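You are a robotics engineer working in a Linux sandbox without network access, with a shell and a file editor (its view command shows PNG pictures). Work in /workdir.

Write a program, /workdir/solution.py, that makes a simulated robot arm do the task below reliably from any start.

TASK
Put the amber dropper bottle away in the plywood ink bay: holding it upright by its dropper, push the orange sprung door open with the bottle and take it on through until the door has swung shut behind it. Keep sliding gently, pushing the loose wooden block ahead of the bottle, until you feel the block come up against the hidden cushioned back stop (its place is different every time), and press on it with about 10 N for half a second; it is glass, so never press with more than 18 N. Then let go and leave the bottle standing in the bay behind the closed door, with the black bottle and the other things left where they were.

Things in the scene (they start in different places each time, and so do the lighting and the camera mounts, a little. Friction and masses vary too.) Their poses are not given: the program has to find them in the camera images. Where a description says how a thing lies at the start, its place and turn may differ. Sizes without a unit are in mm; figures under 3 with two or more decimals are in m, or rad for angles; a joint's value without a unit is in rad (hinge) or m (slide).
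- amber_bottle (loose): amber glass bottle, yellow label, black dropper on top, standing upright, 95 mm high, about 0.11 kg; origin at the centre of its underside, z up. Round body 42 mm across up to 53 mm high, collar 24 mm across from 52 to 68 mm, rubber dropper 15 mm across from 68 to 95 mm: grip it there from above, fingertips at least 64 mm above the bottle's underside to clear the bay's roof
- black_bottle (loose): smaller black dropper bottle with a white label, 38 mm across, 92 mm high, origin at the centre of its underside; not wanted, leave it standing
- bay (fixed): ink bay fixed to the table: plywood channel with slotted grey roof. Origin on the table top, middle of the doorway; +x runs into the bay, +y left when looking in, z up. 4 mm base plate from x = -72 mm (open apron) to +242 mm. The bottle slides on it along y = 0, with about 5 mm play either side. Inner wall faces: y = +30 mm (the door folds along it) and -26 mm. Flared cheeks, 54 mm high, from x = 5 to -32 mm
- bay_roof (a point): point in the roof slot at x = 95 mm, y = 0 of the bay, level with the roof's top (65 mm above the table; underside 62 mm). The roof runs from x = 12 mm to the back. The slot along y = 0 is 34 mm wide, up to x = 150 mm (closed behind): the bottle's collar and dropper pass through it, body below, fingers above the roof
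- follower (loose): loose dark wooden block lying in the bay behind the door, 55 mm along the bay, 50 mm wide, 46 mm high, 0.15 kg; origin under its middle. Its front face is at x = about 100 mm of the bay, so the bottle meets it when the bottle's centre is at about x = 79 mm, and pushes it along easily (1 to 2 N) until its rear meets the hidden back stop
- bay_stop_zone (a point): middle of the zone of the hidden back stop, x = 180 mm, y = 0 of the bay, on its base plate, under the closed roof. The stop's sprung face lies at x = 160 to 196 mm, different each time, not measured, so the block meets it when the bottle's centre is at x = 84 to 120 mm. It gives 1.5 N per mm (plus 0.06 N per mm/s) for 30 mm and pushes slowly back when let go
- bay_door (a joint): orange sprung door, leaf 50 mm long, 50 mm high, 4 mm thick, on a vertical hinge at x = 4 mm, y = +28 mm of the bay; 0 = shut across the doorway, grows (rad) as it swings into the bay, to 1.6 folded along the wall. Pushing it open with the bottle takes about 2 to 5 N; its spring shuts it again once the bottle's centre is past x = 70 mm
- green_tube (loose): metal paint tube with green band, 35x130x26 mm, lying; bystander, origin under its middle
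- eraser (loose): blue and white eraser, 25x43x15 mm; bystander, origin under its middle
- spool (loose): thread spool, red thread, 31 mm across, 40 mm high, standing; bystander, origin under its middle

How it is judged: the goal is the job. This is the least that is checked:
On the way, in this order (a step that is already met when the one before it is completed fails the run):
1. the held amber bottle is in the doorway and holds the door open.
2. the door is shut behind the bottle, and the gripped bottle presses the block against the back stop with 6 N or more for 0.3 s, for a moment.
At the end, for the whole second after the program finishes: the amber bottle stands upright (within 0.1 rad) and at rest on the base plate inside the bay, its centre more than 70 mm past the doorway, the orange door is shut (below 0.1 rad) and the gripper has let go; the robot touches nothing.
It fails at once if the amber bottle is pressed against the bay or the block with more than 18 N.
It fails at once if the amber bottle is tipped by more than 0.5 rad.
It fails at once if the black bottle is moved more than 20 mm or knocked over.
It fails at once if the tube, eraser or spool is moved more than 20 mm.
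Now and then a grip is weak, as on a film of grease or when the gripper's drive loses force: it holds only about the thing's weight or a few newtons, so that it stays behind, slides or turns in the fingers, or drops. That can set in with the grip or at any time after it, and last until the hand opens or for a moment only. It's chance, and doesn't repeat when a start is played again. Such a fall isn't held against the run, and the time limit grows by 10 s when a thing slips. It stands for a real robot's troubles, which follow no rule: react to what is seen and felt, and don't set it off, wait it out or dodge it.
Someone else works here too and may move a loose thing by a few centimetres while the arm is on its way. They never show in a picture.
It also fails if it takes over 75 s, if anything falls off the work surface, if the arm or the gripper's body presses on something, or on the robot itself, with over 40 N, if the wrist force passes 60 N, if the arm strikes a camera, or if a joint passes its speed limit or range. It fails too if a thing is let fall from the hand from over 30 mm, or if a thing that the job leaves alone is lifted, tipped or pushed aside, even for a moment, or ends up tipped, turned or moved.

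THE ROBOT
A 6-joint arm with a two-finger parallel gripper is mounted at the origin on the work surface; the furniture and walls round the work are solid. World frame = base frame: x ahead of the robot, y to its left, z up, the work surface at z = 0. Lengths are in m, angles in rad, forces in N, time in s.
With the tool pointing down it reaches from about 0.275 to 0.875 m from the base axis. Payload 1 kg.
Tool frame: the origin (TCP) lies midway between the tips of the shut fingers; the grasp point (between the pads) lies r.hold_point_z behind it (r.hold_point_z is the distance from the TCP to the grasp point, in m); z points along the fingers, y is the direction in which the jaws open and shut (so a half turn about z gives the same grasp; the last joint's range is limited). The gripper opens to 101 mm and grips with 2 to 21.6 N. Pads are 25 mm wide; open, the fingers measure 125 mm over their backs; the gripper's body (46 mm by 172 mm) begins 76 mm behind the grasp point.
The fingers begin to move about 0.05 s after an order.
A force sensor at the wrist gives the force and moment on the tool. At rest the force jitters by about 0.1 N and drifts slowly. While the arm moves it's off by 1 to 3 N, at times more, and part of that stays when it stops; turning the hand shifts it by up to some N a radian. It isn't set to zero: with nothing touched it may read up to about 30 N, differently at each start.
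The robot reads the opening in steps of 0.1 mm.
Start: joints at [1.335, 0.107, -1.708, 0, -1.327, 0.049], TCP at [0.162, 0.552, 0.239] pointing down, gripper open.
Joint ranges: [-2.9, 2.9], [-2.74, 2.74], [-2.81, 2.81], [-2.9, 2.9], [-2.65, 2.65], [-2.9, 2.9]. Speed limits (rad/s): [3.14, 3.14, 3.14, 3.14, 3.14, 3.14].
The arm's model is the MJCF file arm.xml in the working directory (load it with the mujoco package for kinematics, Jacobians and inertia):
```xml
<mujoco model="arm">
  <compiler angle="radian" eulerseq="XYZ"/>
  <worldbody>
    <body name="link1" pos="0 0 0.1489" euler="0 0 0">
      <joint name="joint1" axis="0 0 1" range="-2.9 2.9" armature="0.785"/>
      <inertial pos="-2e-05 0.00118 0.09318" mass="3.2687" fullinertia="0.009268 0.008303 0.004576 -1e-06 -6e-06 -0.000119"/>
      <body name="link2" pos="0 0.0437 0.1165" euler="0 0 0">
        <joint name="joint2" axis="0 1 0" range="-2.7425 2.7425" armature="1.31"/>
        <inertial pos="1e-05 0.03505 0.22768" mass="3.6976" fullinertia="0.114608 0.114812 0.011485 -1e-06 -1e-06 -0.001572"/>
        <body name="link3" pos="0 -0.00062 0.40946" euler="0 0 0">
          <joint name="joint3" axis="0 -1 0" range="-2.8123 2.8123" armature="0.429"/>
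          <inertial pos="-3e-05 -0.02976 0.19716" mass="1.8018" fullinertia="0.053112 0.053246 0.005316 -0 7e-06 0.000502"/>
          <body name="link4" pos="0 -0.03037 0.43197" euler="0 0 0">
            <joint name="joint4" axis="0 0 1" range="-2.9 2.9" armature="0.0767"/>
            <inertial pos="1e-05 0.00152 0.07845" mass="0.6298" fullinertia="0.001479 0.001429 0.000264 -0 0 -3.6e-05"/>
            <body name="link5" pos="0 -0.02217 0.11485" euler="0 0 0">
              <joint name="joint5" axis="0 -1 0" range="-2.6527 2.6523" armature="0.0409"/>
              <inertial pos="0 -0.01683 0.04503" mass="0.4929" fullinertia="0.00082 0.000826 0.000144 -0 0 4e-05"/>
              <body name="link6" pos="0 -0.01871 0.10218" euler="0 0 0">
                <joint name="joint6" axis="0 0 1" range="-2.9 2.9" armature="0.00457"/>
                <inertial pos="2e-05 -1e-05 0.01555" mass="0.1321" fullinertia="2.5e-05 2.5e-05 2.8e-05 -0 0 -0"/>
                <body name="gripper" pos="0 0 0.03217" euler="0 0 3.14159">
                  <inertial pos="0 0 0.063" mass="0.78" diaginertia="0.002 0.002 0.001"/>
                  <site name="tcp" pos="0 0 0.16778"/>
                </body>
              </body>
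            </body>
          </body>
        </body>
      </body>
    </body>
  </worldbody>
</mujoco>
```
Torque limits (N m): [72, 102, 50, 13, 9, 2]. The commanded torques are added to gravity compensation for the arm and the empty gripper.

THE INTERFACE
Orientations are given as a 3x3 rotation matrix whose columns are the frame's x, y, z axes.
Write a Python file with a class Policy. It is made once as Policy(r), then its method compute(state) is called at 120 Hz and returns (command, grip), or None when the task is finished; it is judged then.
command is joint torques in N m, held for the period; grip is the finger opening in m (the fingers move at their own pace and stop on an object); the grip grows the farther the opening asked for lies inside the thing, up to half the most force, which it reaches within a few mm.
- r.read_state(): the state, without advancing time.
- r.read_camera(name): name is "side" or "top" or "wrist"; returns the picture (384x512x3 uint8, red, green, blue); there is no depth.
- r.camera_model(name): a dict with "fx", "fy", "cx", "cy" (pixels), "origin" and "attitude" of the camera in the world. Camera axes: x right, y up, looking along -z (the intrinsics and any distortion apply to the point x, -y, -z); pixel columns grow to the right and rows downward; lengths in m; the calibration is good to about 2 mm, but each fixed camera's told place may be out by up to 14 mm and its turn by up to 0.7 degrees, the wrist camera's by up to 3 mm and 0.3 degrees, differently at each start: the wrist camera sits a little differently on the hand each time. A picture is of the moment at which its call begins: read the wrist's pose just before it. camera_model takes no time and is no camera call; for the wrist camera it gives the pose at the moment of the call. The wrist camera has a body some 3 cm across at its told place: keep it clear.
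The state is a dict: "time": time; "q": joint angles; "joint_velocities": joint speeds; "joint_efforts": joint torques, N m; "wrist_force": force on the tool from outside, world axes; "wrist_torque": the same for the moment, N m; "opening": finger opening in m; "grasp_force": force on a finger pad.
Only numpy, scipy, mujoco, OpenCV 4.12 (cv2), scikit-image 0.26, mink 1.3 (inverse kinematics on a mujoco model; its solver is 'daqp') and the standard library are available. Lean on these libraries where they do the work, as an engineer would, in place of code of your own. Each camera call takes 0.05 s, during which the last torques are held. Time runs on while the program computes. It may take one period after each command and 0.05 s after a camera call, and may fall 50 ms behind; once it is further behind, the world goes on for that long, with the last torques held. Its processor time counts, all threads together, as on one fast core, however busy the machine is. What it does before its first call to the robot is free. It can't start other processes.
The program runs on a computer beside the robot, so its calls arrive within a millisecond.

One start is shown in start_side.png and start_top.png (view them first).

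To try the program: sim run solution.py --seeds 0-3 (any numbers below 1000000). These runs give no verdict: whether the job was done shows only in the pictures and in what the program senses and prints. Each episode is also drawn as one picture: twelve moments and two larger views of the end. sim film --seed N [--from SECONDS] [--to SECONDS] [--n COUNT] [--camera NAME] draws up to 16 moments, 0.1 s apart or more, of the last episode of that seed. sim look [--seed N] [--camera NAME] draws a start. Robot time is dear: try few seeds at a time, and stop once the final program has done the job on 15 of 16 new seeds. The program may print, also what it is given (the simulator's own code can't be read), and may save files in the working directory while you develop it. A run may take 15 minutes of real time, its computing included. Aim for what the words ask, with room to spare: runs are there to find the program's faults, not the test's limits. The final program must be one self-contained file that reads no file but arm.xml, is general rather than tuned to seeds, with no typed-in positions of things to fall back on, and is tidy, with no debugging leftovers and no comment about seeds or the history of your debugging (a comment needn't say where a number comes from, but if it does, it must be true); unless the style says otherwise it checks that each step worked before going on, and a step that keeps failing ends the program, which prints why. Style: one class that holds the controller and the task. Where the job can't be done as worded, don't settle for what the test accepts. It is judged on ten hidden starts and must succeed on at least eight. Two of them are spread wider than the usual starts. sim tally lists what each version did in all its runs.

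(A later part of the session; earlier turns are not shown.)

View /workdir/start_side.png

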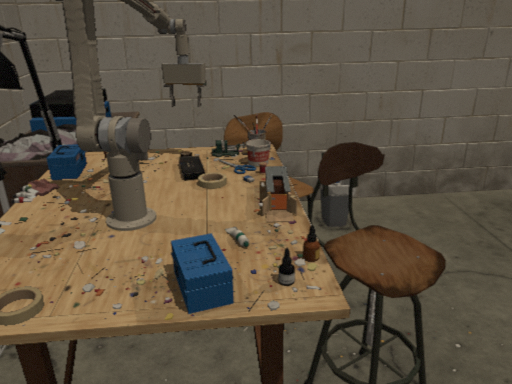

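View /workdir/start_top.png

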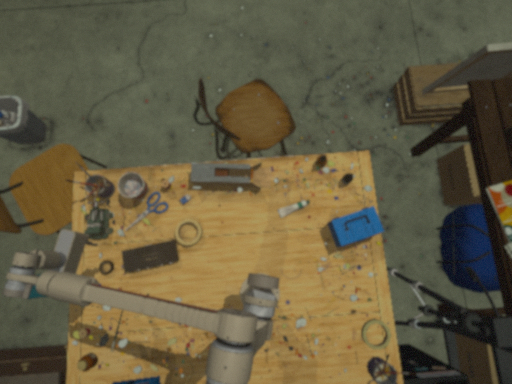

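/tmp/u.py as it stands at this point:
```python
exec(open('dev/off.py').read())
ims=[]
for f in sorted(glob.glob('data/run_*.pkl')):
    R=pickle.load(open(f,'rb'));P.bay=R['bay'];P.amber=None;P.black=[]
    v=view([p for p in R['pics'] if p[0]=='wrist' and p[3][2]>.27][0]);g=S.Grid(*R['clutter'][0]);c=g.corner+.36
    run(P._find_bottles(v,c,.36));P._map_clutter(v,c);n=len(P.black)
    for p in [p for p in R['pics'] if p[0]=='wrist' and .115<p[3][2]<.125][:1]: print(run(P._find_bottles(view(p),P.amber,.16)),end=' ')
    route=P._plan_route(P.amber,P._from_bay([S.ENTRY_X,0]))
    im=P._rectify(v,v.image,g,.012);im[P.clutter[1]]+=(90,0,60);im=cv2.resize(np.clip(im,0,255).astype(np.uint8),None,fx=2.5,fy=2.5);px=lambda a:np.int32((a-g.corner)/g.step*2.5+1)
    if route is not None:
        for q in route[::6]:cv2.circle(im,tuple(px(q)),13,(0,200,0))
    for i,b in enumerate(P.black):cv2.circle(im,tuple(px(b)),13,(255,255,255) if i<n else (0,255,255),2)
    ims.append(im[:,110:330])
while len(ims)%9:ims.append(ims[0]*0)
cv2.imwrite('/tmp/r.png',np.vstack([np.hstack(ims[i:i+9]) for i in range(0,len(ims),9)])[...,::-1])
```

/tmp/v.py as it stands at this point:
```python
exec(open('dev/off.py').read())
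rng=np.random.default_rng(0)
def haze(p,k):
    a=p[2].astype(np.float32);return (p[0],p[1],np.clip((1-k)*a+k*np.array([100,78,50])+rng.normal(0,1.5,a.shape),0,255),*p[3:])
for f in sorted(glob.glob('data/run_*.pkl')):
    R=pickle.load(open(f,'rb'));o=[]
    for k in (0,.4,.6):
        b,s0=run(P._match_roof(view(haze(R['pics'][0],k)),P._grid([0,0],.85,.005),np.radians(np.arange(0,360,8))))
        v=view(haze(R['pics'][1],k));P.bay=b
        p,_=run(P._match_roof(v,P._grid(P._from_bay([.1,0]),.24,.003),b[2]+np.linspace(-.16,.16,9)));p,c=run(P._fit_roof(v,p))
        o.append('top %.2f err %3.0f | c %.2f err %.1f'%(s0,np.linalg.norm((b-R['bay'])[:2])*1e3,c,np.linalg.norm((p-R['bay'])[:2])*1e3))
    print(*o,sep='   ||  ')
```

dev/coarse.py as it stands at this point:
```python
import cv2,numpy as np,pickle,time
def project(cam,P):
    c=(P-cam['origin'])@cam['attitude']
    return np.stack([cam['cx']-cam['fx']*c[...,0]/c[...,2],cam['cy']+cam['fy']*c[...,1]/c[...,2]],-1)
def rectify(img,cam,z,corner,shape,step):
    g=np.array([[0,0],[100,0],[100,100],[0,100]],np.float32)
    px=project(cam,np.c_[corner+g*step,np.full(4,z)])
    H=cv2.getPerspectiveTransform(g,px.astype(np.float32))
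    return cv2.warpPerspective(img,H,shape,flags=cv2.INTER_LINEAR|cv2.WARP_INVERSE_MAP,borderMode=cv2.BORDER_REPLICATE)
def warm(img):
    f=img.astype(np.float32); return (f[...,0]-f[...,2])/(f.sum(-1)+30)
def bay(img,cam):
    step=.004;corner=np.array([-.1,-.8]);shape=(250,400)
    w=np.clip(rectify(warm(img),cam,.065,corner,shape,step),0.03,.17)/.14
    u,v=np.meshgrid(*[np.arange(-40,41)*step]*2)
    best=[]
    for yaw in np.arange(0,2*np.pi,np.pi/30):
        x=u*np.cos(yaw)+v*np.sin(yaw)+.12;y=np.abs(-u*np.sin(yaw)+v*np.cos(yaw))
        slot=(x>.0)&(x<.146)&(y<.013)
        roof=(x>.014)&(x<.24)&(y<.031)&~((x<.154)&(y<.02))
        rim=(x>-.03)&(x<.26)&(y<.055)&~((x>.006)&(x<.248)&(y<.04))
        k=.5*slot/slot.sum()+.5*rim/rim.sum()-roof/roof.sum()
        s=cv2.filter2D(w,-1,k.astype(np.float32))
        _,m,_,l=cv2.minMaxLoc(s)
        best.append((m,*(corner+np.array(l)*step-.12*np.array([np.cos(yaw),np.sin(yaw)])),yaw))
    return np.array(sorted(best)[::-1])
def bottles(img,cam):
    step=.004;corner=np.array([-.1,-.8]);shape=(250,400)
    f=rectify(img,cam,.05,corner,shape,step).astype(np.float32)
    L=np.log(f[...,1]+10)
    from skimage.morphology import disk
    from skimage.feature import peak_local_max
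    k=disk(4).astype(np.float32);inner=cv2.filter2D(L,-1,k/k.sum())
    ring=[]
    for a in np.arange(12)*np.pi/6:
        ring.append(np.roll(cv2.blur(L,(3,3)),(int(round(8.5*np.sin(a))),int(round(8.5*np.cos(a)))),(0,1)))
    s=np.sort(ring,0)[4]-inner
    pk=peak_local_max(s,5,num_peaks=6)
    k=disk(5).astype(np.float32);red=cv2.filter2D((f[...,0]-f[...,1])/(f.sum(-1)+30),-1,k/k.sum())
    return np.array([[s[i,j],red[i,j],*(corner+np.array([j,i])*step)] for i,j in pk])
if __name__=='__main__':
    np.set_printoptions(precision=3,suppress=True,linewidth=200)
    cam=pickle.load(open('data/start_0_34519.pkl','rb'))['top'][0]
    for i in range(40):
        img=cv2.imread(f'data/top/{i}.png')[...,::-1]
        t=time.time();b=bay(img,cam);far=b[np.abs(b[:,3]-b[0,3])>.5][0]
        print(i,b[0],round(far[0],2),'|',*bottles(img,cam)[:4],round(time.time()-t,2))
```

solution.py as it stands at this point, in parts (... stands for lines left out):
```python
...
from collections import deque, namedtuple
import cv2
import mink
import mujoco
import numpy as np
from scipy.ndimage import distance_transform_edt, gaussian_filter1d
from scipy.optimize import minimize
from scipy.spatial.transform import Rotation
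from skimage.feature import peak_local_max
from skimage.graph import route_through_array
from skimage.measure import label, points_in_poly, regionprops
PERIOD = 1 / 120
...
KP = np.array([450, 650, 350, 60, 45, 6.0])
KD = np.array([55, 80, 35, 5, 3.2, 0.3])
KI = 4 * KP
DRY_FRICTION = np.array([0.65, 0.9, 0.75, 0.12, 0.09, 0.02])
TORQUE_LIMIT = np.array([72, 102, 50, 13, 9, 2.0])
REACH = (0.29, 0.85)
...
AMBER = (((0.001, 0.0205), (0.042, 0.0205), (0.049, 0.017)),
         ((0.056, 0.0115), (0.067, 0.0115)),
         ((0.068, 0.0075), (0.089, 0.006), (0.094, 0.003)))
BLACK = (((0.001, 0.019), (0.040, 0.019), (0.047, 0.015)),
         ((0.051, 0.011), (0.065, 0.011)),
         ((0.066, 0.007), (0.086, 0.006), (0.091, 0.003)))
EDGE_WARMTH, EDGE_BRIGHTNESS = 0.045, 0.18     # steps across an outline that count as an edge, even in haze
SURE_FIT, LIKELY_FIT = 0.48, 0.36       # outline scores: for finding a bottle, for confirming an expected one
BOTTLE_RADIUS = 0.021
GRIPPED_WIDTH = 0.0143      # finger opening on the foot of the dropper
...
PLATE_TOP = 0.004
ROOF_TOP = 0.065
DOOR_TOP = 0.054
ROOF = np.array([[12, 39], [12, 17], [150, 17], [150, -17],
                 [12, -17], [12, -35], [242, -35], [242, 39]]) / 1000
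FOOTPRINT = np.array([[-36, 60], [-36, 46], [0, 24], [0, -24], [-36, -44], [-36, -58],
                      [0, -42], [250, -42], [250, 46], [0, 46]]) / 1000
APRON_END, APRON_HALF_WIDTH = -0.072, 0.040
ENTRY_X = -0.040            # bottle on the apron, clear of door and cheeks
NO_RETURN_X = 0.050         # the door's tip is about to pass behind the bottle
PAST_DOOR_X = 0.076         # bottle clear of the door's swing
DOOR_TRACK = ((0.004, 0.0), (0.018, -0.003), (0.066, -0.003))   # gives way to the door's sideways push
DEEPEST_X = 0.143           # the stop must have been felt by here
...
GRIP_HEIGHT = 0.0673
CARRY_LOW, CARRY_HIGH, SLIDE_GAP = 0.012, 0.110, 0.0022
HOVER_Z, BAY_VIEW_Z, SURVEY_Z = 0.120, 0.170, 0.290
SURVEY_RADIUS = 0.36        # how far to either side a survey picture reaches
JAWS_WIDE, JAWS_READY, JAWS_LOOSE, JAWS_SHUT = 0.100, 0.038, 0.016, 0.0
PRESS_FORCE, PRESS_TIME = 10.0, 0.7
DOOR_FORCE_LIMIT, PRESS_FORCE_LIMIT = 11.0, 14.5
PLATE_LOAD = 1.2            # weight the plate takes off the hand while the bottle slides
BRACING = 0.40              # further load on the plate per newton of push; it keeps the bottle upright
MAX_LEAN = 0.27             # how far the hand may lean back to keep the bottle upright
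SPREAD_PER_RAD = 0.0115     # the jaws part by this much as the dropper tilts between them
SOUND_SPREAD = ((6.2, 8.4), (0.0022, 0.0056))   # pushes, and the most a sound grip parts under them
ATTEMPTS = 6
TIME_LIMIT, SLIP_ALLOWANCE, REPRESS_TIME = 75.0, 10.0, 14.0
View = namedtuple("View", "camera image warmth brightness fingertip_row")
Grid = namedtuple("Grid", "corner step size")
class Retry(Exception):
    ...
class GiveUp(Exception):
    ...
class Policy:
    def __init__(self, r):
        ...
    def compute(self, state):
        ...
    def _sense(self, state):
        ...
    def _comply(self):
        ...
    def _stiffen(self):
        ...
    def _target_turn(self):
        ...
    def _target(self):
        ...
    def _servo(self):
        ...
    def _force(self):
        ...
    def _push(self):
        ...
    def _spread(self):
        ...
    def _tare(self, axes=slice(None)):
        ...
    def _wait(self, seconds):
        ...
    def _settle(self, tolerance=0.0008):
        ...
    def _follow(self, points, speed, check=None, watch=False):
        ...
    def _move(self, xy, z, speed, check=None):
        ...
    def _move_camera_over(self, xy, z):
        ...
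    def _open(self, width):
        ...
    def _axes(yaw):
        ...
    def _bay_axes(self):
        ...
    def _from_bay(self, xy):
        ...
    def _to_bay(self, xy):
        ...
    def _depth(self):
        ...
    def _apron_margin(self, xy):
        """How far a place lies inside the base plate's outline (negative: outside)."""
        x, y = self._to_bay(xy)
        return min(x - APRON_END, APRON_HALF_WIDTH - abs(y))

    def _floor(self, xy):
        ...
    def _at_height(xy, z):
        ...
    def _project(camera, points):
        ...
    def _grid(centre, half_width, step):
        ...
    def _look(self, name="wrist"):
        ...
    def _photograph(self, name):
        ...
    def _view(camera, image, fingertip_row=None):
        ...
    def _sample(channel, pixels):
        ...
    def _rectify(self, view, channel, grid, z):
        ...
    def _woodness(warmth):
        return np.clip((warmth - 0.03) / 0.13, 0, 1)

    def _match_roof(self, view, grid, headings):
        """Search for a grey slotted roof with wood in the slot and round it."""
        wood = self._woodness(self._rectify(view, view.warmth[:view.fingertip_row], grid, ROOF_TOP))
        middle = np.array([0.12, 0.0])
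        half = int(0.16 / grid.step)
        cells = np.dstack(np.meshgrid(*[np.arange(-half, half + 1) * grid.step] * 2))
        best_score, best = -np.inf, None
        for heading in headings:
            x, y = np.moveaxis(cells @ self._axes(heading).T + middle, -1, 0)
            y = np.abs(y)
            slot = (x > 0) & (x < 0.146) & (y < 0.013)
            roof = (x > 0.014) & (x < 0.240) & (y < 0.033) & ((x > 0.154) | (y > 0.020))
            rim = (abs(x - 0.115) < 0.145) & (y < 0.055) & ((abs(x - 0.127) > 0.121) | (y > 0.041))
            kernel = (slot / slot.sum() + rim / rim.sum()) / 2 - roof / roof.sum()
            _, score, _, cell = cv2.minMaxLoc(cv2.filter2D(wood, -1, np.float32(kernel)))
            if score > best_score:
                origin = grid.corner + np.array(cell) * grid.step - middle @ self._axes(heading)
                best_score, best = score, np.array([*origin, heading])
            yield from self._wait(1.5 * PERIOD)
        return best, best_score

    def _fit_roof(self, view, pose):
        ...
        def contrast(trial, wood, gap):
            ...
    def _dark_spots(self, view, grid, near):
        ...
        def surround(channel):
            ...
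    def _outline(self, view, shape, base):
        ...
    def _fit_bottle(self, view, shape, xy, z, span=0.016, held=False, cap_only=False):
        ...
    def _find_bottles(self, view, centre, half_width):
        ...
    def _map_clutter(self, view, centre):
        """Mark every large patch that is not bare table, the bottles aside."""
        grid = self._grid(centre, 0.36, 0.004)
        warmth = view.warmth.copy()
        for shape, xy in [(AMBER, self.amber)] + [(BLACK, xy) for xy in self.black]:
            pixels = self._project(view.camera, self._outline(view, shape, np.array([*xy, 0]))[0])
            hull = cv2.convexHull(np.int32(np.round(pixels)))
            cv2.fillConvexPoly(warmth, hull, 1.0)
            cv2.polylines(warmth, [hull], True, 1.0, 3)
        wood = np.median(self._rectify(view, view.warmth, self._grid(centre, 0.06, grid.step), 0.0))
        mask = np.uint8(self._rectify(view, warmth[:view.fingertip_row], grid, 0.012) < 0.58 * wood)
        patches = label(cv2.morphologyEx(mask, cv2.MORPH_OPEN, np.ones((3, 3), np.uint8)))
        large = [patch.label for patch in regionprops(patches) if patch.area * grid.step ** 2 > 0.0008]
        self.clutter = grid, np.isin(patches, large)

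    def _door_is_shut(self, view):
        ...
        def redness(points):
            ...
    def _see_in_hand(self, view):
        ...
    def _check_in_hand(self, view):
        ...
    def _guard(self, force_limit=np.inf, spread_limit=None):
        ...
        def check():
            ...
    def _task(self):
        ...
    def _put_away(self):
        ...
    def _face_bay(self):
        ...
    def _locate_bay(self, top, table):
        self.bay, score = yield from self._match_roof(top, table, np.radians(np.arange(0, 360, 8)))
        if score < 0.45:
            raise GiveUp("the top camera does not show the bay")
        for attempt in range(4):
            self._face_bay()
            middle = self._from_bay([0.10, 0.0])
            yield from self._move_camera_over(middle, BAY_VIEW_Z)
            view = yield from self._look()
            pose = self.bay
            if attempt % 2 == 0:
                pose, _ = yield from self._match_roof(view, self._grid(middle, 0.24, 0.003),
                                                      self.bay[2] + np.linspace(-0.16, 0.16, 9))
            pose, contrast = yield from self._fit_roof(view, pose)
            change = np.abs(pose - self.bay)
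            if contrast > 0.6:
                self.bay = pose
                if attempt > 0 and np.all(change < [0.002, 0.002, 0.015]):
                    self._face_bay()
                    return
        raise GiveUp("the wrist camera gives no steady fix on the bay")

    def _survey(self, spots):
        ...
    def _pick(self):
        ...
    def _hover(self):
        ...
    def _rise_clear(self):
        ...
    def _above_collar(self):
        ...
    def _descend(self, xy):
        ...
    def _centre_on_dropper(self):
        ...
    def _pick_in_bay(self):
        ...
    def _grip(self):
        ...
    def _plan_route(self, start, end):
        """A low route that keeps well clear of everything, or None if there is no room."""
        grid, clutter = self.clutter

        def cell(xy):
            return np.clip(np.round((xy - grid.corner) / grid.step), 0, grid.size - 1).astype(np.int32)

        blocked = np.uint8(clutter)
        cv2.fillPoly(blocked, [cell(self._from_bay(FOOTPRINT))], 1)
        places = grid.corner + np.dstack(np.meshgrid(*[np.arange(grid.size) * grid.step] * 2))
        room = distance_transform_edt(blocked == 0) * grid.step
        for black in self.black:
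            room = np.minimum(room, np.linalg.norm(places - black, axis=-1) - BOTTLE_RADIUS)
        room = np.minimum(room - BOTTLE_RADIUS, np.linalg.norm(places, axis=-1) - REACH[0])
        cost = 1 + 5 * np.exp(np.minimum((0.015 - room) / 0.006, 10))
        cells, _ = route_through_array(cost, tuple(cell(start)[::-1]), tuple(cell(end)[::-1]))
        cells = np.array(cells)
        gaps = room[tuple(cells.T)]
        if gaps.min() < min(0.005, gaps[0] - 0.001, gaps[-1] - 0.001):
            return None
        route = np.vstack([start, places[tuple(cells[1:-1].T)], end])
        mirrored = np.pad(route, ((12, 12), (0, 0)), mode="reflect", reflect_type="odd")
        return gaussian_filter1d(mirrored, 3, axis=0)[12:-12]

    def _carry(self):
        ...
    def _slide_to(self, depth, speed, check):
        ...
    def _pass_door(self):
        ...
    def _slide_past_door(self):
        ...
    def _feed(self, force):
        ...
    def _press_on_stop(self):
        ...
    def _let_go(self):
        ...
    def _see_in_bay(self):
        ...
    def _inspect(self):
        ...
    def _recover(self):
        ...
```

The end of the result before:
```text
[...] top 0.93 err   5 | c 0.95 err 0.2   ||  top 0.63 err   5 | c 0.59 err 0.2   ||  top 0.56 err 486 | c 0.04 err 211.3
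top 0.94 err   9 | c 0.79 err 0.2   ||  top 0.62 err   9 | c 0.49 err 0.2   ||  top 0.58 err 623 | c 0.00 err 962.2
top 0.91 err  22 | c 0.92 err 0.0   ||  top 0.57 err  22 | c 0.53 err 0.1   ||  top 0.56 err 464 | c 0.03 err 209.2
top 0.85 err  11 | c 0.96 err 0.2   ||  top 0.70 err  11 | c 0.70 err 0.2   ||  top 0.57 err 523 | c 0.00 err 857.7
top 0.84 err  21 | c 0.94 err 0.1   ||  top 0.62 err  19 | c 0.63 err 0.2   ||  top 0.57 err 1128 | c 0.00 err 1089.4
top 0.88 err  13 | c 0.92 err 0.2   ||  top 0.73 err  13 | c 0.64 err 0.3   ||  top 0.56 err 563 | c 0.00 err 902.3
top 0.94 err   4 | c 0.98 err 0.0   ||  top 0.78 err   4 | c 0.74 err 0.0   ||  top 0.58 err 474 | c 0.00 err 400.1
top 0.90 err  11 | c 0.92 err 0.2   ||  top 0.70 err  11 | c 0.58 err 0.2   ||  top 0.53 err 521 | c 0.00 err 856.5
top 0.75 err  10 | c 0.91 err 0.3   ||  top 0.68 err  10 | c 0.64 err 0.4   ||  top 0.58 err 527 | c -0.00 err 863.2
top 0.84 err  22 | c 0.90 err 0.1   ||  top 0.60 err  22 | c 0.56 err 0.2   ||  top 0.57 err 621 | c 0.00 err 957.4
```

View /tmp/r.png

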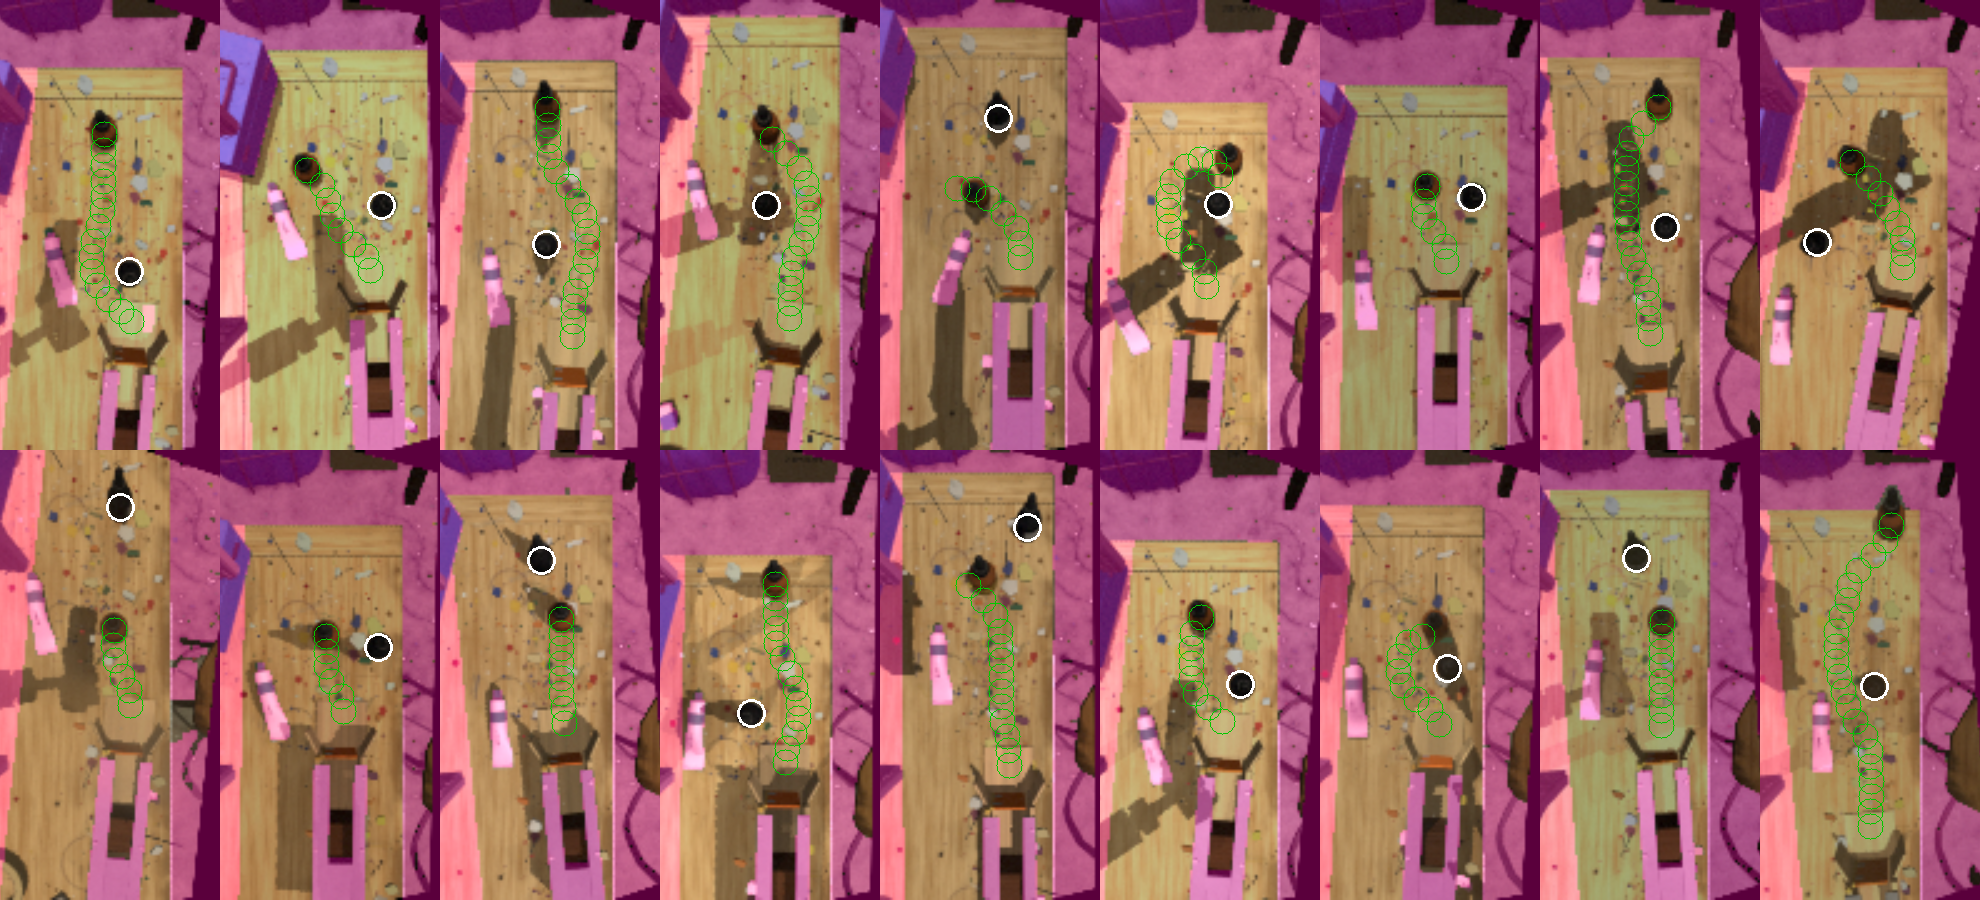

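```bash
cd /workdir; python - <<'E'
s=open('solution.py').read()
def rep(a,b):
    global s
    assert s.count(a)==1,(s.count(a),a)
    s=s.replace(a,b)
rep("< 0.58 * wood","< 0.52 * wood")
rep('''            kernel = (slot / slot.sum() + rim / rim.sum()) / 2 - roof / roof.sum()
            _, score, _, cell = cv2.minMaxLoc(cv2.filter2D(wood, -1, np.float32(kernel)))
''','''            in_slot, round_roof = (cv2.filter2D(wood, -1, np.float32(part / part.sum() - roof / roof.sum())).clip(0)
                                   for part in (slot, rim))
            _, score, _, cell = cv2.minMaxLoc(np.sqrt(in_slot * round_roof))
''')
rep("(warmth - 0.03) / 0.13","(warmth - 0.04) / 0.14")
rep("contrast > 0.6","contrast > 0.35")
rep('''        blocked = np.uint8(clutter)
        cv2.fillPoly(blocked, [cell(self._from_bay(FOOTPRINT))], 1)
        places = grid.corner + np.dstack(np.meshgrid(*[np.arange(grid.size) * grid.step] * 2))
''','''        places = grid.corner + np.dstack(np.meshgrid(*[np.arange(grid.size) * grid.step] * 2))
        blocked = np.uint8(clutter & (self._apron_margin(places) < 0))
        cv2.fillPoly(blocked, [cell(self._from_bay(FOOTPRINT))], 1)
''')
rep('''        x, y = self._to_bay(xy)
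        return min(x - APRON_END, APRON_HALF_WIDTH - abs(y))''','''        x, y = np.moveaxis(self._to_bay(xy), -1, 0)
        return np.minimum(x - APRON_END, APRON_HALF_WIDTH - abs(y))''')
rep('''        if gaps.min() < min(0.005, gaps[0] - 0.001, gaps[-1] - 0.001):
            return None
''','''        steps = np.arange(len(gaps))
        needed = np.minimum(gaps[0] + 0.001 * (steps - 1), gaps[-1] + 0.001 * (steps[::-1] - 1))
        if np.any(gaps < np.minimum(needed, 0.005)):
            return None
''')
open('solution.py','w').write(s)
E
python /tmp/v.py; python /tmp/u.py; cat > /tmp/w.py <<'E'
exec(open('dev/off.py').read())
cam=pickle.load(open('data/start_0_34519.pkl','rb'))['top'][0];table=P._grid([0,0],.85,.005);o=[]
for f in sorted(glob.glob('data/top/*.png')):
    v=P._view(cam,cv2.imread(f)[...,::-1].astype(np.float32));b,s=run(P._match_roof(v,table,np.radians(np.arange(0,360,8))));o.append([*b,s,run.mx])
o=np.array(o);print(o.min(0),o.max(0))
E
python /tmp/w.py
```

View /tmp/r.png

```text
top 0.84 err  15 | c 0.95 err 0.1   ||  top 0.66 err  15 | c 0.73 err 0.1   ||  top 0.57 err 536 | c 0.02 err 275.0
top 0.78 err   9 | c 0.87 err 0.3   ||  top 0.63 err   9 | c 0.62 err 0.3   ||  top 0.55 err 495 | c 0.02 err 230.2
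top 0.86 err  14 | c 0.91 err 0.2   ||  top 0.75 err  14 | c 0.82 err 0.1   ||  top 0.57 err 566 | c 0.00 err 904.6
top 0.79 err   9 | c 0.88 err 0.1   ||  top 0.58 err   9 | c 0.58 err 0.1   ||  top 0.56 err 577 | c 0.00 err 914.8
top 0.84 err  23 | c 0.88 err 0.2   ||  top 0.82 err  23 | c 0.78 err 0.1   ||  top 0.56 err 522 | c 0.01 err 376.9
top 0.93 err  12 | c 0.93 err 0.1   ||  top 0.79 err  12 | c 0.69 err 0.1   ||  top 0.57 err 460 | c 0.06 err 269.5
top 0.72 err  10 | c 0.88 err 0.2   ||  top 0.71 err  10 | c 0.75 err 0.2   ||  top 0.53 err 449 | c 0.03 err 235.0
top 0.81 err  14 | c 0.87 err 0.3   ||  top 0.71 err  14 | c 0.72 err 0.3   ||  top 0.58 err 557 | c 0.00 err 896.9
top 0.89 err   5 | c 0.94 err 0.1   ||  top 0.69 err   5 | c 0.68 err 0.2   ||  top 0.57 err 486 | c 0.01 err 351.7
top 0.92 err   9 | c 0.82 err 0.3   ||  top 0.70 err   9 | c 0.57 err 0.2   ||  top 0.57 err 572 | c -0.00 err 909.1
top 0.91 err  22 | c 0.96 err 0.1   ||  top 0.65 err  22 | c 0.63 err 0.1   ||  top 0.56 err 462 | c 0.02 err 200.2
top 0.78 err  11 | c 0.94 err 0.2   ||  top 0.74 err  11 | c 0.78 err 0.2   ||  top 0.57 err 523 | c 0.00 err 855.1
top 0.78 err  21 | c 0.91 err 0.2   ||  top 0.65 err  19 | c 0.71 err 0.2   ||  top 0.56 err 504 | c 0.02 err 219.0
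top 0.80 err  13 | c 0.90 err 0.2   ||  top 0.76 err  13 | c 0.72 err 0.3   ||  top 0.56 err 559 | c 0.00 err 899.1
top 0.89 err   4 | c 0.95 err 0.1   ||  top 0.83 err   4 | c 0.81 err 0.1   ||  top 0.59 err   4 | c 0.57 err 0.1
top 0.84 err  11 | c 0.87 err 0.2   ||  top 0.74 err  11 | c 0.65 err 0.2   ||  top 0.54 err 521 | c -0.00 err 857.7
top 0.66 err  10 | c 0.86 err 0.4   ||  top 0.68 err  10 | c 0.69 err 0.5   ||  top 0.54 err 527 | c -0.00 err 864.3
top 0.78 err  22 | c 0.90 err 0.1   ||  top 0.65 err  22 | c 0.64 err 0.2   ||  top 0.57 err 618 | c 0.00 err 957.2
True True True True True True True True True True True True True True True True True True [ 0.4258 -0.1864  1.3963  0.6132  0.0157] [0.5025 0.1051 1.8151 0.9394 0.0199]
```

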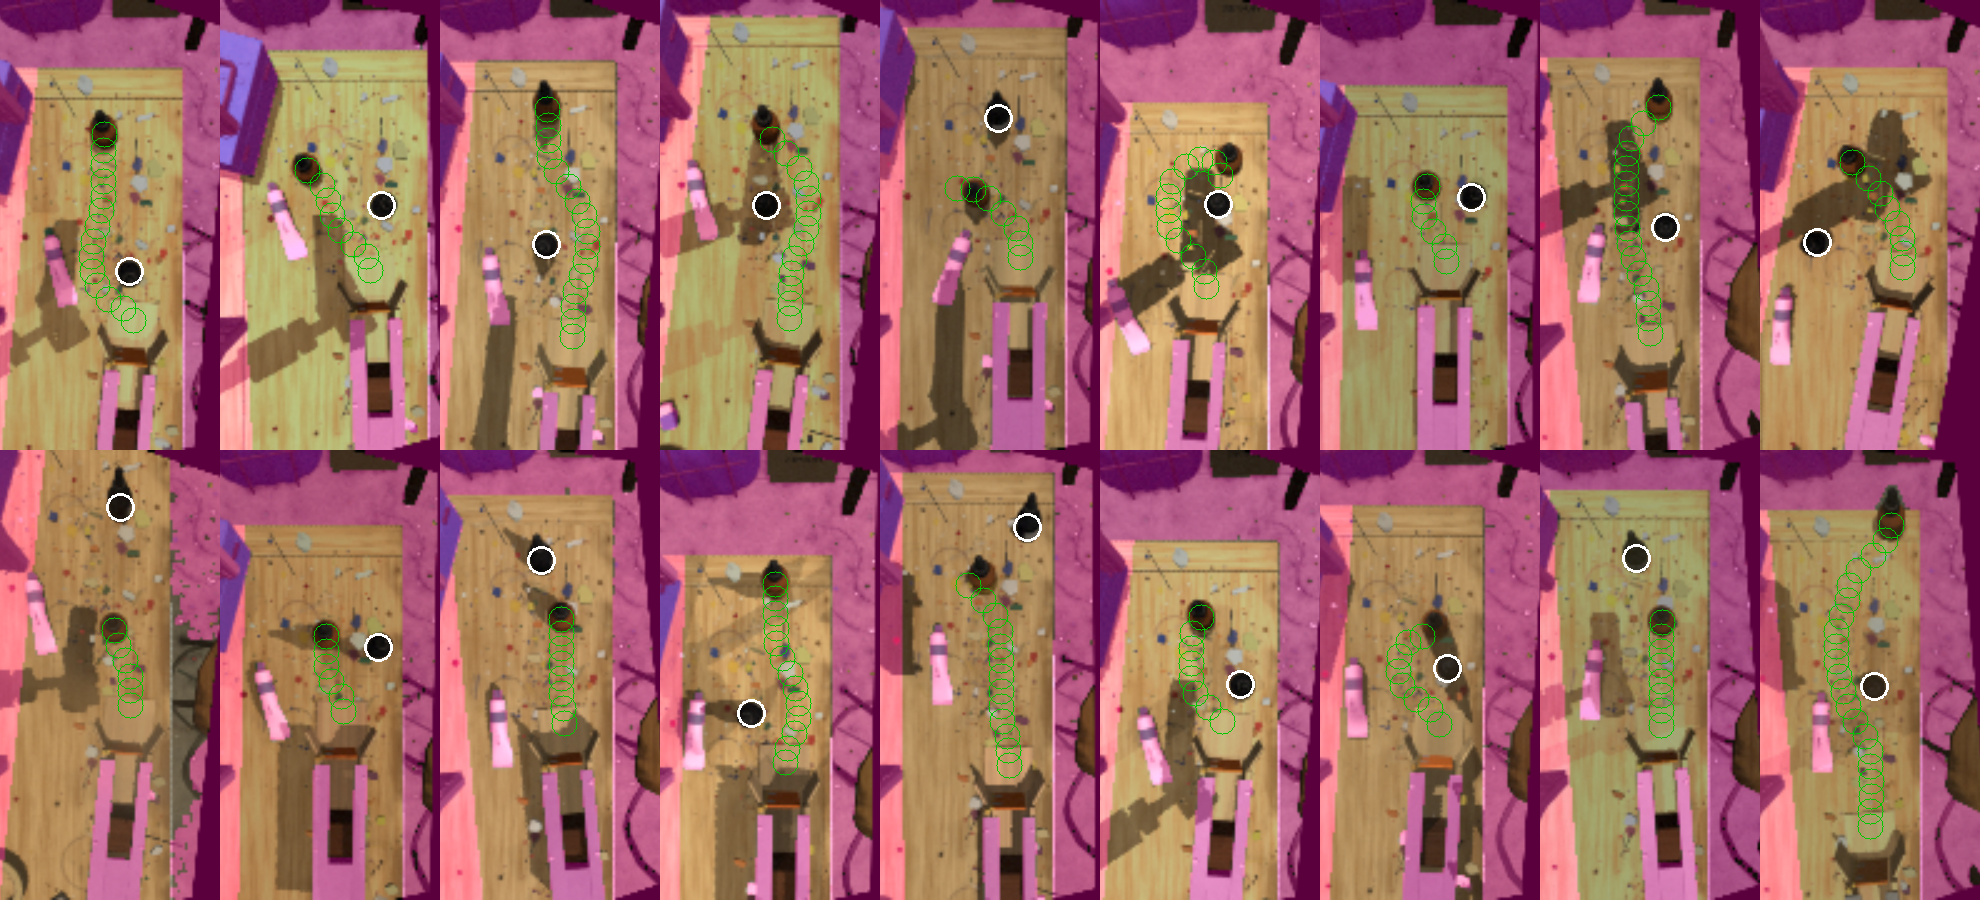

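```bash
cd /workdir; cat > /tmp/w.py <<'E'
exec(open('dev/off.py').read())
np.set_printoptions(precision=2)
cam=pickle.load(open('data/start_0_34519.pkl','rb'))['top'][0];G=P._grid([0,0],.85,.005);H=np.radians(np.arange(0,360,8))
half=32;cells=np.dstack(np.meshgrid(*[np.arange(-half,half+1)*.005]*2));K=[]
for h in H:
    x,y=np.moveaxis(cells@P._axes(h).T+[.12,0],-1,0);y=abs(y)
    slot=(x>0)&(x<.146)&(y<.013);roof=(x>.014)&(x<.24)&(y<.033)&((x>.154)|(y>.02));rim=(abs(x-.115)<.145)&(y<.055)&((abs(x-.127)>.121)|(y>.041))
    K.append([np.float32(p/p.sum()-roof/roof.sum()) for p in(slot,rim)])
F={'orig':lambda w:np.clip((w-.03)/.13,0,1),'abs':lambda w:np.clip((abs(w)-.03)/.13,0,1),'abs2':lambda w:np.clip((abs(w)-.04)/.14,0,1)}
res={}
for f in sorted(glob.glob('data/top/*.png'))[::2]+['data/top/32.png','data/top/12.png']:
  im=cv2.imread(f)[...,::-1].astype(np.float32);c=None
  for hz in (0,.4):
    v=P._view(cam,im*(1-hz)+hz*np.float32([100,78,50]));w=P._rectify(v,v.warmth,G,.065)
    for n,fn in F.items():
        u=fn(w);A=np.array([[cv2.filter2D(u,-1,k) for k in kk] for kk in K])
        for m,s in(('mean',A.mean(1)),('geo',np.sqrt(A.clip(0).prod(1))),('min',A.min(1))):
            s=s.max(0)
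            if c is None:c=np.unravel_index(s.argmax(),s.shape)
            t=s[c[0]-5:c[0]+6,c[1]-5:c[1]+6].max();s[c[0]-14:c[0]+15,c[1]-14:c[1]+15]=0
            res.setdefault((hz,n,m),[]).append((t,s.max(),t-s.max()))
for k,r in res.items():r=np.array(r);print(k,'true min',r[:,0].min().round(2),'false max',r[:,1].max().round(2),'margin',np.sort(r[:,2])[:3])
E
python /tmp/w.py
```

```text
(0, 'orig', 'mean') true min 0.7 false max 0.62 margin [0.12 0.14 0.15]
(0, 'orig', 'geo') true min 0.7 false max 0.62 margin [0.12 0.13 0.15]
(0, 'orig', 'min') true min 0.68 false max 0.61 margin [0.1  0.13 0.15]
(0, 'abs', 'mean') true min 0.7 false max 0.61 margin [0.12 0.14 0.15]
(0, 'abs', 'geo') true min 0.7 false max 0.61 margin [0.13 0.13 0.15]
(0, 'abs', 'min') true min 0.68 false max 0.59 margin [0.1  0.14 0.16]
(0, 'abs2', 'mean') true min 0.61 false max 0.61 margin [0.04 0.06 0.07]
(0, 'abs2', 'geo') true min 0.61 false max 0.61 margin [0.04 0.08 0.09]
(0, 'abs2', 'min') true min 0.6 false max 0.59 margin [0.05 0.07 0.08]
(0.4, 'orig', 'mean') true min 0.52 false max 0.61 margin [-0.05 -0.04 -0.01]
(0.4, 'orig', 'geo') true min 0.52 false max 0.61 margin [-0.05 -0.04 -0.01]
(0.4, 'orig', 'min') true min 0.51 false max 0.6 margin [-0.04 -0.04 -0.  ]
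(0.4, 'abs', 'mean') true min 0.52 false max 0.56 margin [0.   0.03 0.06]
(0.4, 'abs', 'geo') true min 0.52 false max 0.55 margin [0.03 0.07 0.08]
(0.4, 'abs', 'min') true min 0.51 false max 0.49 margin [0.05 0.09 0.1 ]
(0.4, 'abs2', 'mean') true min 0.53 false max 0.55 margin [0.03 0.07 0.09]
(0.4, 'abs2', 'geo') true min 0.53 false max 0.55 margin [0.06 0.06 0.14]
(0.4, 'abs2', 'min') true min 0.52 false max 0.51 margin [0.03 0.09 0.14]
```

```bash
cd /workdir; python - <<'E'
s=open('/tmp/w.py').read()
s=s.replace("for p in(slot,rim)])","for p in(slot,rim,slot&(x>.104))])")
s=s.replace("A=np.array([[cv2.filter2D(u,-1,k) for k in kk] for kk in K])","L=P._rectify(v,v.brightness,G,.065);A=np.array([cv2.filter2D(u,-1,(kk[0]+kk[1])/2) for kk in K]);B=np.array([cv2.filter2D(L,-1,-kk[2]) for kk in K])")
s=s.replace("(('mean',A.mean(1)),('geo',np.sqrt(A.clip(0).prod(1))),('min',A.min(1)))","(('mean',A),('add',A+.6*B.clip(-.4,.4)),('add3',A+B.clip(-.3,.3)),('mul',A*(.5+B.clip(0,.35)/.7)))").replace(",'abs2':lambda w:np.clip((abs(w)-.04)/.14,0,1)","")
open('/tmp/w.py','w').write(s)
E
python /tmp/w.py
```

```text
(0, 'orig', 'mean') true min 0.7 false max 0.62 margin [0.12 0.14 0.15]
(0, 'orig', 'add') true min 0.94 false max 0.82 margin [0.12 0.18 0.18]
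(0, 'orig', 'add3') true min 1.0 false max 0.89 margin [0.12 0.18 0.18]
(0, 'orig', 'mul') true min 0.7 false max 0.59 margin [0.12 0.18 0.18]
(0, 'abs', 'mean') true min 0.7 false max 0.61 margin [0.12 0.14 0.15]
(0, 'abs', 'add') true min 0.94 false max 0.81 margin [0.13 0.18 0.19]
(0, 'abs', 'add3') true min 1.0 false max 0.89 margin [0.12 0.18 0.18]
(0, 'abs', 'mul') true min 0.7 false max 0.58 margin [0.12 0.18 0.18]
(0.4, 'orig', 'mean') true min 0.52 false max 0.61 margin [-0.05 -0.04 -0.01]
(0.4, 'orig', 'add') true min 0.74 false max 0.7 margin [0.06 0.08 0.08]
(0.4, 'orig', 'add3') true min 0.82 false max 0.81 margin [0.09 0.1  0.12]
(0.4, 'orig', 'mul') true min 0.52 false max 0.49 margin [0.08 0.09 0.1 ]
(0.4, 'abs', 'mean') true min 0.52 false max 0.56 margin [0.   0.03 0.06]
(0.4, 'abs', 'add') true min 0.74 false max 0.74 margin [0.04 0.08 0.08]
(0.4, 'abs', 'add3') true min 0.82 false max 0.8 margin [0.07 0.1  0.13]
(0.4, 'abs', 'mul') true min 0.52 false max 0.5 margin [0.06 0.09 0.1 ]
```

```bash
cd /workdir; python - <<'E'
s=open('solution.py').read()
def rep(a,b):
    global s
    assert s.count(a)==1,(s.count(a),a)
    s=s.replace(a,b)
a=s.index("            in_slot, round_roof");b=s.index("            if score > best_score")
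s=s[:a]+'''            block = slot & (x > 0.104)
            slot, roof, rim, block = (np.float32(part / part.sum()) for part in (slot, roof, rim, block))
            greyer = cv2.filter2D(wood, -1, (slot + rim) / 2 - roof)
            block_darker = cv2.filter2D(brightness, -1, roof - block)
            _, score, _, cell = cv2.minMaxLoc(greyer * np.clip(0.5 + block_darker / 0.7, 0.5, 1))
'''+s[b:]
rep('''        middle = np.array([0.12, 0.0])
''','''        brightness = self._rectify(view, view.brightness, grid, ROOF_TOP)
        middle = np.array([0.12, 0.0])
''')
rep("with wood in the slot and round it.","with wood round it, and wood and the dark block in the slot.")
rep("(warmth - 0.04) / 0.14","(warmth - 0.03) / 0.13")
rep("if score < 0.45:","if score < 0.4:")
open('solution.py','w').write(s)
E
python /tmp/v.py | cut -c1-80; sim run solution.py --seeds 2000; sed -n 335,545p solution.py
```

```text
top 0.90 err  15 | c 0.97 err 0.1   ||  top 0.61 err  15 | c 0.66 err 0.2   ||  
top 0.86 err   9 | c 0.90 err 0.3   ||  top 0.61 err   8 | c 0.56 err 0.3   ||  
top 0.92 err  14 | c 0.95 err 0.1   ||  top 0.68 err  14 | c 0.76 err 0.1   ||  
top 0.85 err   9 | c 0.84 err 0.1   ||  top 0.56 err   9 | c 0.51 err 0.1   ||  
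top 0.91 err  23 | c 0.93 err 0.1   ||  top 0.78 err  23 | c 0.73 err 0.1   ||  
top 0.96 err  12 | c 0.95 err 0.1   ||  top 0.71 err  12 | c 0.61 err 0.1   ||  
top 0.82 err  10 | c 0.93 err 0.2   ||  top 0.67 err  10 | c 0.70 err 0.2   ||  
top 0.86 err  14 | c 0.92 err 0.3   ||  top 0.66 err  14 | c 0.66 err 0.3   ||  
top 0.93 err   5 | c 0.95 err 0.2   ||  top 0.59 err   5 | c 0.59 err 0.2   ||  
top 0.94 err   9 | c 0.79 err 0.2   ||  top 0.62 err   9 | c 0.49 err 0.2   ||  
top 0.91 err  22 | c 0.92 err 0.0   ||  top 0.57 err  22 | c 0.53 err 0.1   ||  
top 0.85 err  11 | c 0.96 err 0.2   ||  top 0.70 err  11 | c 0.70 err 0.2   ||  
top 0.84 err  21 | c 0.94 err 0.1   ||  top 0.62 err  19 | c 0.63 err 0.2   ||  
top 0.88 err  13 | c 0.92 err 0.2   ||  top 0.73 err  13 | c 0.64 err 0.3   ||  
top 0.94 err   4 | c 0.98 err 0.0   ||  top 0.78 err   4 | c 0.74 err 0.0   ||  
top 0.90 err  11 | c 0.92 err 0.2   ||  top 0.67 err  11 | c 0.58 err 0.2   ||  
top 0.75 err  10 | c 0.91 err 0.3   ||  top 0.68 err  10 | c 0.64 err 0.4   ||  
top 0.84 err  22 | c 0.90 err 0.1   ||  top 0.60 err  22 | c 0.56 err 0.2   ||  
seed 2000: ran (45.72 s)
  peaks (forces smoothed over 0.04 s; joint_speed as a share of its limit): {'wrist_N': 10.9, 'joint_speed': 0.27}; upsets: ['amber_bottle was moved 18 mm at 6.4 s']
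  printed:
    At 20.8 s the bottle is tilting between the pads.
    Pressed with 9.3 N, 133 mm into the bay.
    Done: the bottle stands in the bay behind the closed door.
seed 2000 drawn, picture: /workdir/pics/film_50_2000.png
1 run
        camera = self.r.camera_model(name)
        image = self.r.read_camera(name).astype(np.float32)
        self.coasting = False
        fingertip_row = None
        if name == "wrist":
            fingertip_row = int(self._project(camera, self.tcp + 0.0135 * self.attitude[:, 0])[1])
        return self._view(camera, image, fingertip_row)

    @staticmethod
    def _view(camera, image, fingertip_row=None):
        """Warmth (red over blue) tells wood and amber from grey and black, even in shadow."""
        red, green, blue = cv2.split(image)
        warmth = (red - blue) / (red + green + blue + 30)
        return View(camera, image, warmth, np.log(green + 10), fingertip_row)

    @staticmethod
    def _sample(channel, pixels):
        return cv2.remap(channel, np.atleast_3d(pixels).astype(np.float32), None,
                         cv2.INTER_LINEAR, borderMode=cv2.BORDER_REPLICATE)

    def _rectify(self, view, channel, grid, z):
        """Resample a picture on a level grid at height z; what is not seen is zero."""
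        cells = np.float32([[0, 0], [1, 0], [1, 1], [0, 1]]) * grid.size
        pixels = self._project(view.camera, self._at_height(grid.corner + cells * grid.step, z))
        warp = cv2.getPerspectiveTransform(cells, np.float32(pixels))
        return cv2.warpPerspective(channel, warp, (grid.size, grid.size),
                                   flags=cv2.INTER_LINEAR | cv2.WARP_INVERSE_MAP)

    @staticmethod
    def _woodness(warmth):
        return np.clip((warmth - 0.03) / 0.13, 0, 1)

    def _match_roof(self, view, grid, headings):
        """Search for a grey slotted roof with wood round it, and wood and the dark block in the slot."""
        wood = self._woodness(self._rectify(view, view.warmth[:view.fingertip_row], grid, ROOF_TOP))
        brightness = self._rectify(view, view.brightness, grid, ROOF_TOP)
        middle = np.array([0.12, 0.0])
        half = int(0.16 / grid.step)
        cells = np.dstack(np.meshgrid(*[np.arange(-half, half + 1) * grid.step] * 2))
        best_score, best = -np.inf, None
        for heading in headings:
            x, y = np.moveaxis(cells @ self._axes(heading).T + middle, -1, 0)
            y = np.abs(y)
            slot = (x > 0) & (x < 0.146) & (y < 0.013)
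            roof = (x > 0.014) & (x < 0.240) & (y < 0.033) & ((x > 0.154) | (y > 0.020))
            rim = (abs(x - 0.115) < 0.145) & (y < 0.055) & ((abs(x - 0.127) > 0.121) | (y > 0.041))
            block = slot & (x > 0.104)
            slot, roof, rim, block = (np.float32(part / part.sum()) for part in (slot, roof, rim, block))
            greyer = cv2.filter2D(wood, -1, (slot + rim) / 2 - roof)
            block_darker = cv2.filter2D(brightness, -1, roof - block)
            _, score, _, cell = cv2.minMaxLoc(greyer * np.clip(0.5 + block_darker / 0.7, 0.5, 1))
            if score > best_score:
                origin = grid.corner + np.array(cell) * grid.step - middle @ self._axes(heading)
                best_score, best = score, np.array([*origin, heading])
            yield from self._wait(1.5 * PERIOD)
        return best, best_score

    def _fit_roof(self, view, pose):
        """Refine the bay's pose on the roof's edges; also return their mean contrast."""
        points, normals = [], []
        for a, b in zip(ROOF, np.roll(ROOF, -1, axis=0)):
            length = np.linalg.norm(b - a)
            stations = np.arange(0.004, length - 0.003, 0.003)[:, None]
            points.append(a + stations * (b - a) / length)
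            normals.append(np.tile([b[1] - a[1], a[0] - b[0]] / length, (len(stations), 1)))
        points, normals = np.vstack(points), np.vstack(normals)
        units = np.array([0.001, 0.001, 0.008])

        def contrast(trial, wood, gap):
            sides = trial[:2] + np.stack([points + gap * normals, points - gap * normals]) @ self._axes(trial[2])
            outer, inner = self._sample(wood, self._project(view.camera, self._at_height(sides, ROOF_TOP)))
            return float(np.mean(outer - inner))

        for blur, gap in ((3.0, 0.003), (1.0, 0.001)):
            wood = cv2.GaussianBlur(self._woodness(view.warmth), (0, 0), blur)
            fit = minimize(lambda step: -contrast(pose + step * units, wood, gap), np.zeros(3), method="Nelder-Mead",
                           options=dict(initial_simplex=np.vstack([np.zeros(3), blur * np.eye(3)]),
                                        xatol=0.05, fatol=1e-3, maxfev=150))
            pose = pose + fit.x * units
            yield from self._wait(3 * PERIOD)
        return pose, contrast(pose, wood, 0.0025)

    def _dark_spots(self, view, grid, near):
        """Bottle-sized dark spots on the table, if only at its edge: the darkest, reddest and nearest first."""
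        image = self._rectify(view, view.image, grid, 0.05)
        flat = self._view(None, image)
        sigma = 0.008 / grid.step
        offsets = [np.round(self._axes(a)[0] * 0.034 / grid.step).astype(int) for a in np.arange(12) * np.pi / 6]

        def surround(channel):
            channel = cv2.blur(channel, (3, 3))
            return np.sort([np.roll(channel, offset, (0, 1)) for offset in offsets], axis=0)

        yield from self._wait(PERIOD)
        darkness = surround(flat.brightness)[5] - cv2.GaussianBlur(flat.brightness, (0, 0), sigma)
        yield from self._wait(2 * PERIOD)
        darkness *= (surround(flat.warmth)[-3] > 0.11) & (image[..., 0] > 0)
        yield from self._wait(2 * PERIOD)
        peaks = peak_local_max(darkness, int(0.02 / grid.step), threshold_abs=0.25, num_peaks=40)
        redness = cv2.GaussianBlur((image[..., 0] - image[..., 1]) / (image.sum(-1) + 30), (0, 0), 1.5 * sigma)
        places = grid.corner + peaks[:, ::-1] * grid.step
        merit = (darkness + 10 * redness)[tuple(peaks.T)] - np.linalg.norm(places - near, axis=1)
        return places[np.argsort(-merit)[:10]]

    def _outline(self, view, shape, base):
        """A standing bottle's visible edges: 3D points, outward image normals, is-cap flags."""
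        circle = np.array([self._axes(a)[0] for a in np.linspace(0, 2 * np.pi, 40, endpoint=False)])
        hulls, points, normals, is_cap = [], [], [], []
        for index, part in reversed(list(enumerate(shape))):
            rings = base + np.vstack([self._at_height(radius * circle, z) for z, radius in part])
            pixels = np.float32(self._project(view.camera, rings))
            order = cv2.convexHull(pixels, returnPoints=False)[:, 0]
            order = np.r_[order, order[0]]
            along = np.r_[0, np.cumsum(np.linalg.norm(np.diff(pixels[order], axis=0), axis=1))]
            stations = np.linspace(0, along[-1], (48, 28, 20)[index], endpoint=False)
            edge = np.column_stack([np.interp(stations, along, axis) for axis in rings[order].T])
            flat = self._project(view.camera, edge)
            tangent = np.roll(flat, -1, axis=0) - np.roll(flat, 1, axis=0)
            normal = tangent[:, ::-1] * [1, -1] / np.linalg.norm(tangent, axis=1, keepdims=True)
            hulls.append(pixels[order])
            points.append(edge)
            normals.append(normal)
            is_cap.append(np.full(len(edge), index > 0))
        owner = np.concatenate([np.full(len(edge), k) for k, edge in enumerate(points)])
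        points, normals, is_cap = np.vstack(points), np.vstack(normals), np.concatenate(is_cap)
        pixels = self._project(view.camera, points)
        seen = np.array([all(cv2.pointPolygonTest(hulls[k], tuple(pixel), False) < 0 for k in (0, 1) if k != own)
                         for pixel, own in zip(pixels, owner)])
        return points[seen], normals[seen], is_cap[seen]

    def _fit_bottle(self, view, shape, xy, z, span=0.016, held=False, cap_only=False):
        """Slide a bottle's outline over the picture; return the best place and a score up to 1."""
        for step, reach in ((0.0015, span), (0.0007, 0.0028), (0.0002, 0.0008)):
            points, normals, is_cap = self._outline(view, shape, np.array([*xy, z]))
            columns, rows = self._project(view.camera, points).T
            last_row = view.fingertip_row + (0 if held else 80)
            keep = (columns > 2) & (columns < view.image.shape[1] - 3) & (rows > 2) & (rows < last_row - 2)
            if cap_only or shape is BLACK:
                keep &= is_cap if cap_only else ~is_cap
            if keep.sum() < 15:
                return xy, 0.0
            ticks = np.arange(-reach, reach + step / 2, step)
            shifts = np.dstack(np.meshgrid(ticks, ticks)).reshape(-1, 2)
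            pixels = self._project(view.camera, points[keep] + self._at_height(shifts, 0)[:, None])
            gap = normals[keep] * (2.0 if step > 0.001 else 1.2)
            cooler, darker = (self._sample(channel, pixels + gap) - self._sample(channel, pixels - gap)
                              for channel in (view.warmth, view.brightness))
            if shape is AMBER:
                cooler = cooler * np.where(is_cap[keep], 1, -1.5)
            scores = np.mean(np.tanh(cooler / EDGE_WARMTH) + np.tanh(darker / EDGE_BRIGHTNESS), axis=1) / 2
            xy = xy + shifts[scores.argmax()]
        return xy, float(scores.max())

    def _find_bottles(self, view, centre, half_width):
        """Update both bottles' places from a wrist picture; return whether the amber one was seen."""
        spots = yield from self._dark_spots(view, self._grid(centre, half_width, 0.004), centre)
        best = SURE_FIT
        for spot in [centre, *spots]:
            amber, amber_score = self._fit_bottle(view, AMBER, spot, self._floor(spot))
            yield
            black, black_score = self._fit_bottle(view, BLACK, spot, 0.0)
            yield
            if amber_score > max(best, black_score):
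                self.amber, best = amber, amber_score
            elif black_score > max(SURE_FIT, amber_score):
                among_fingers = self._project(view.camera, np.array([*black, 0.03]))[1] > view.fingertip_row
                if not among_fingers and all(np.linalg.norm(black - known) > 0.01 for known in self.black):
                    self.black.append(black)
        return best > SURE_FIT

    def _map_clutter(self, view, centre):
        """Mark every large patch that is not bare table, the bottles aside."""
        grid = self._grid(centre, 0.36, 0.004)
        warmth = view.warmth.copy()
        for shape, xy in [(AMBER, self.amber)] + [(BLACK, xy) for xy in self.black]:
            pixels = self._project(view.camera, self._outline(view, shape, np.array([*xy, 0]))[0])
            hull = cv2.convexHull(np.int32(np.round(pixels)))
            cv2.fillConvexPoly(warmth, hull, 1.0)
            cv2.polylines(warmth, [hull], True, 1.0, 3)
        wood = np.median(self._rectify(view, view.warmth, self._grid(centre, 0.06, grid.step), 0.0))
        mask = np.uint8(self._rectify(view, warmth[:view.fingertip_row], grid, 0.012) < 0.52 * wood)
        patches = label(cv2.morphologyEx(mask, cv2.MORPH_OPEN, np.ones((3, 3), np.uint8)))
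        large = [patch.label for patch in regionprops(patches) if patch.area * grid.step ** 2 > 0.0008]
        self.clutter = grid, np.isin(patches, large)

    def _door_is_shut(self, view):
        """Whether the free half of the door's top edge lies across the doorway, redder than the apron."""
        edge = np.dstack(np.meshgrid(np.arange(0.002, 0.0061, 0.001), np.linspace(-0.016, -0.002, 8)))

        def redness(points):
            pixels = self._project(view.camera, self._at_height(self._from_bay(points), DOOR_TOP))
            red, green, blue = cv2.split(self._sample(view.image, pixels))
            return np.median((red - green) / (red + green + blue + 30), axis=0)

        return redness(edge).max() > np.median(redness(edge - [0.02, 0.0])) + 0.045

    # ------------------------------------------------------------------- checks

    def _see_in_hand(self, view):
        guess = self.tcp[:2] + self.in_hand
        xy, score = self._fit_bottle(view, AMBER, guess, self.tcp[2] - GRIP_HEIGHT, span=0.008, held=True)
        return xy - self.tcp[:2], score

    def _check_in_hand(self, view):
        offset, score = self._see_in_hand(view)
        if score < LIKELY_FIT or np.linalg.norm(offset - self.in_hand) > 0.0022:
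            raise Retry("the bottle has slipped in the fingers")

    def _guard(self, force_limit=np.inf, spread_limit=None):
        """A check on the wrist force and, given how far the jaws may be prised apart, on the grip."""
        def check():
```

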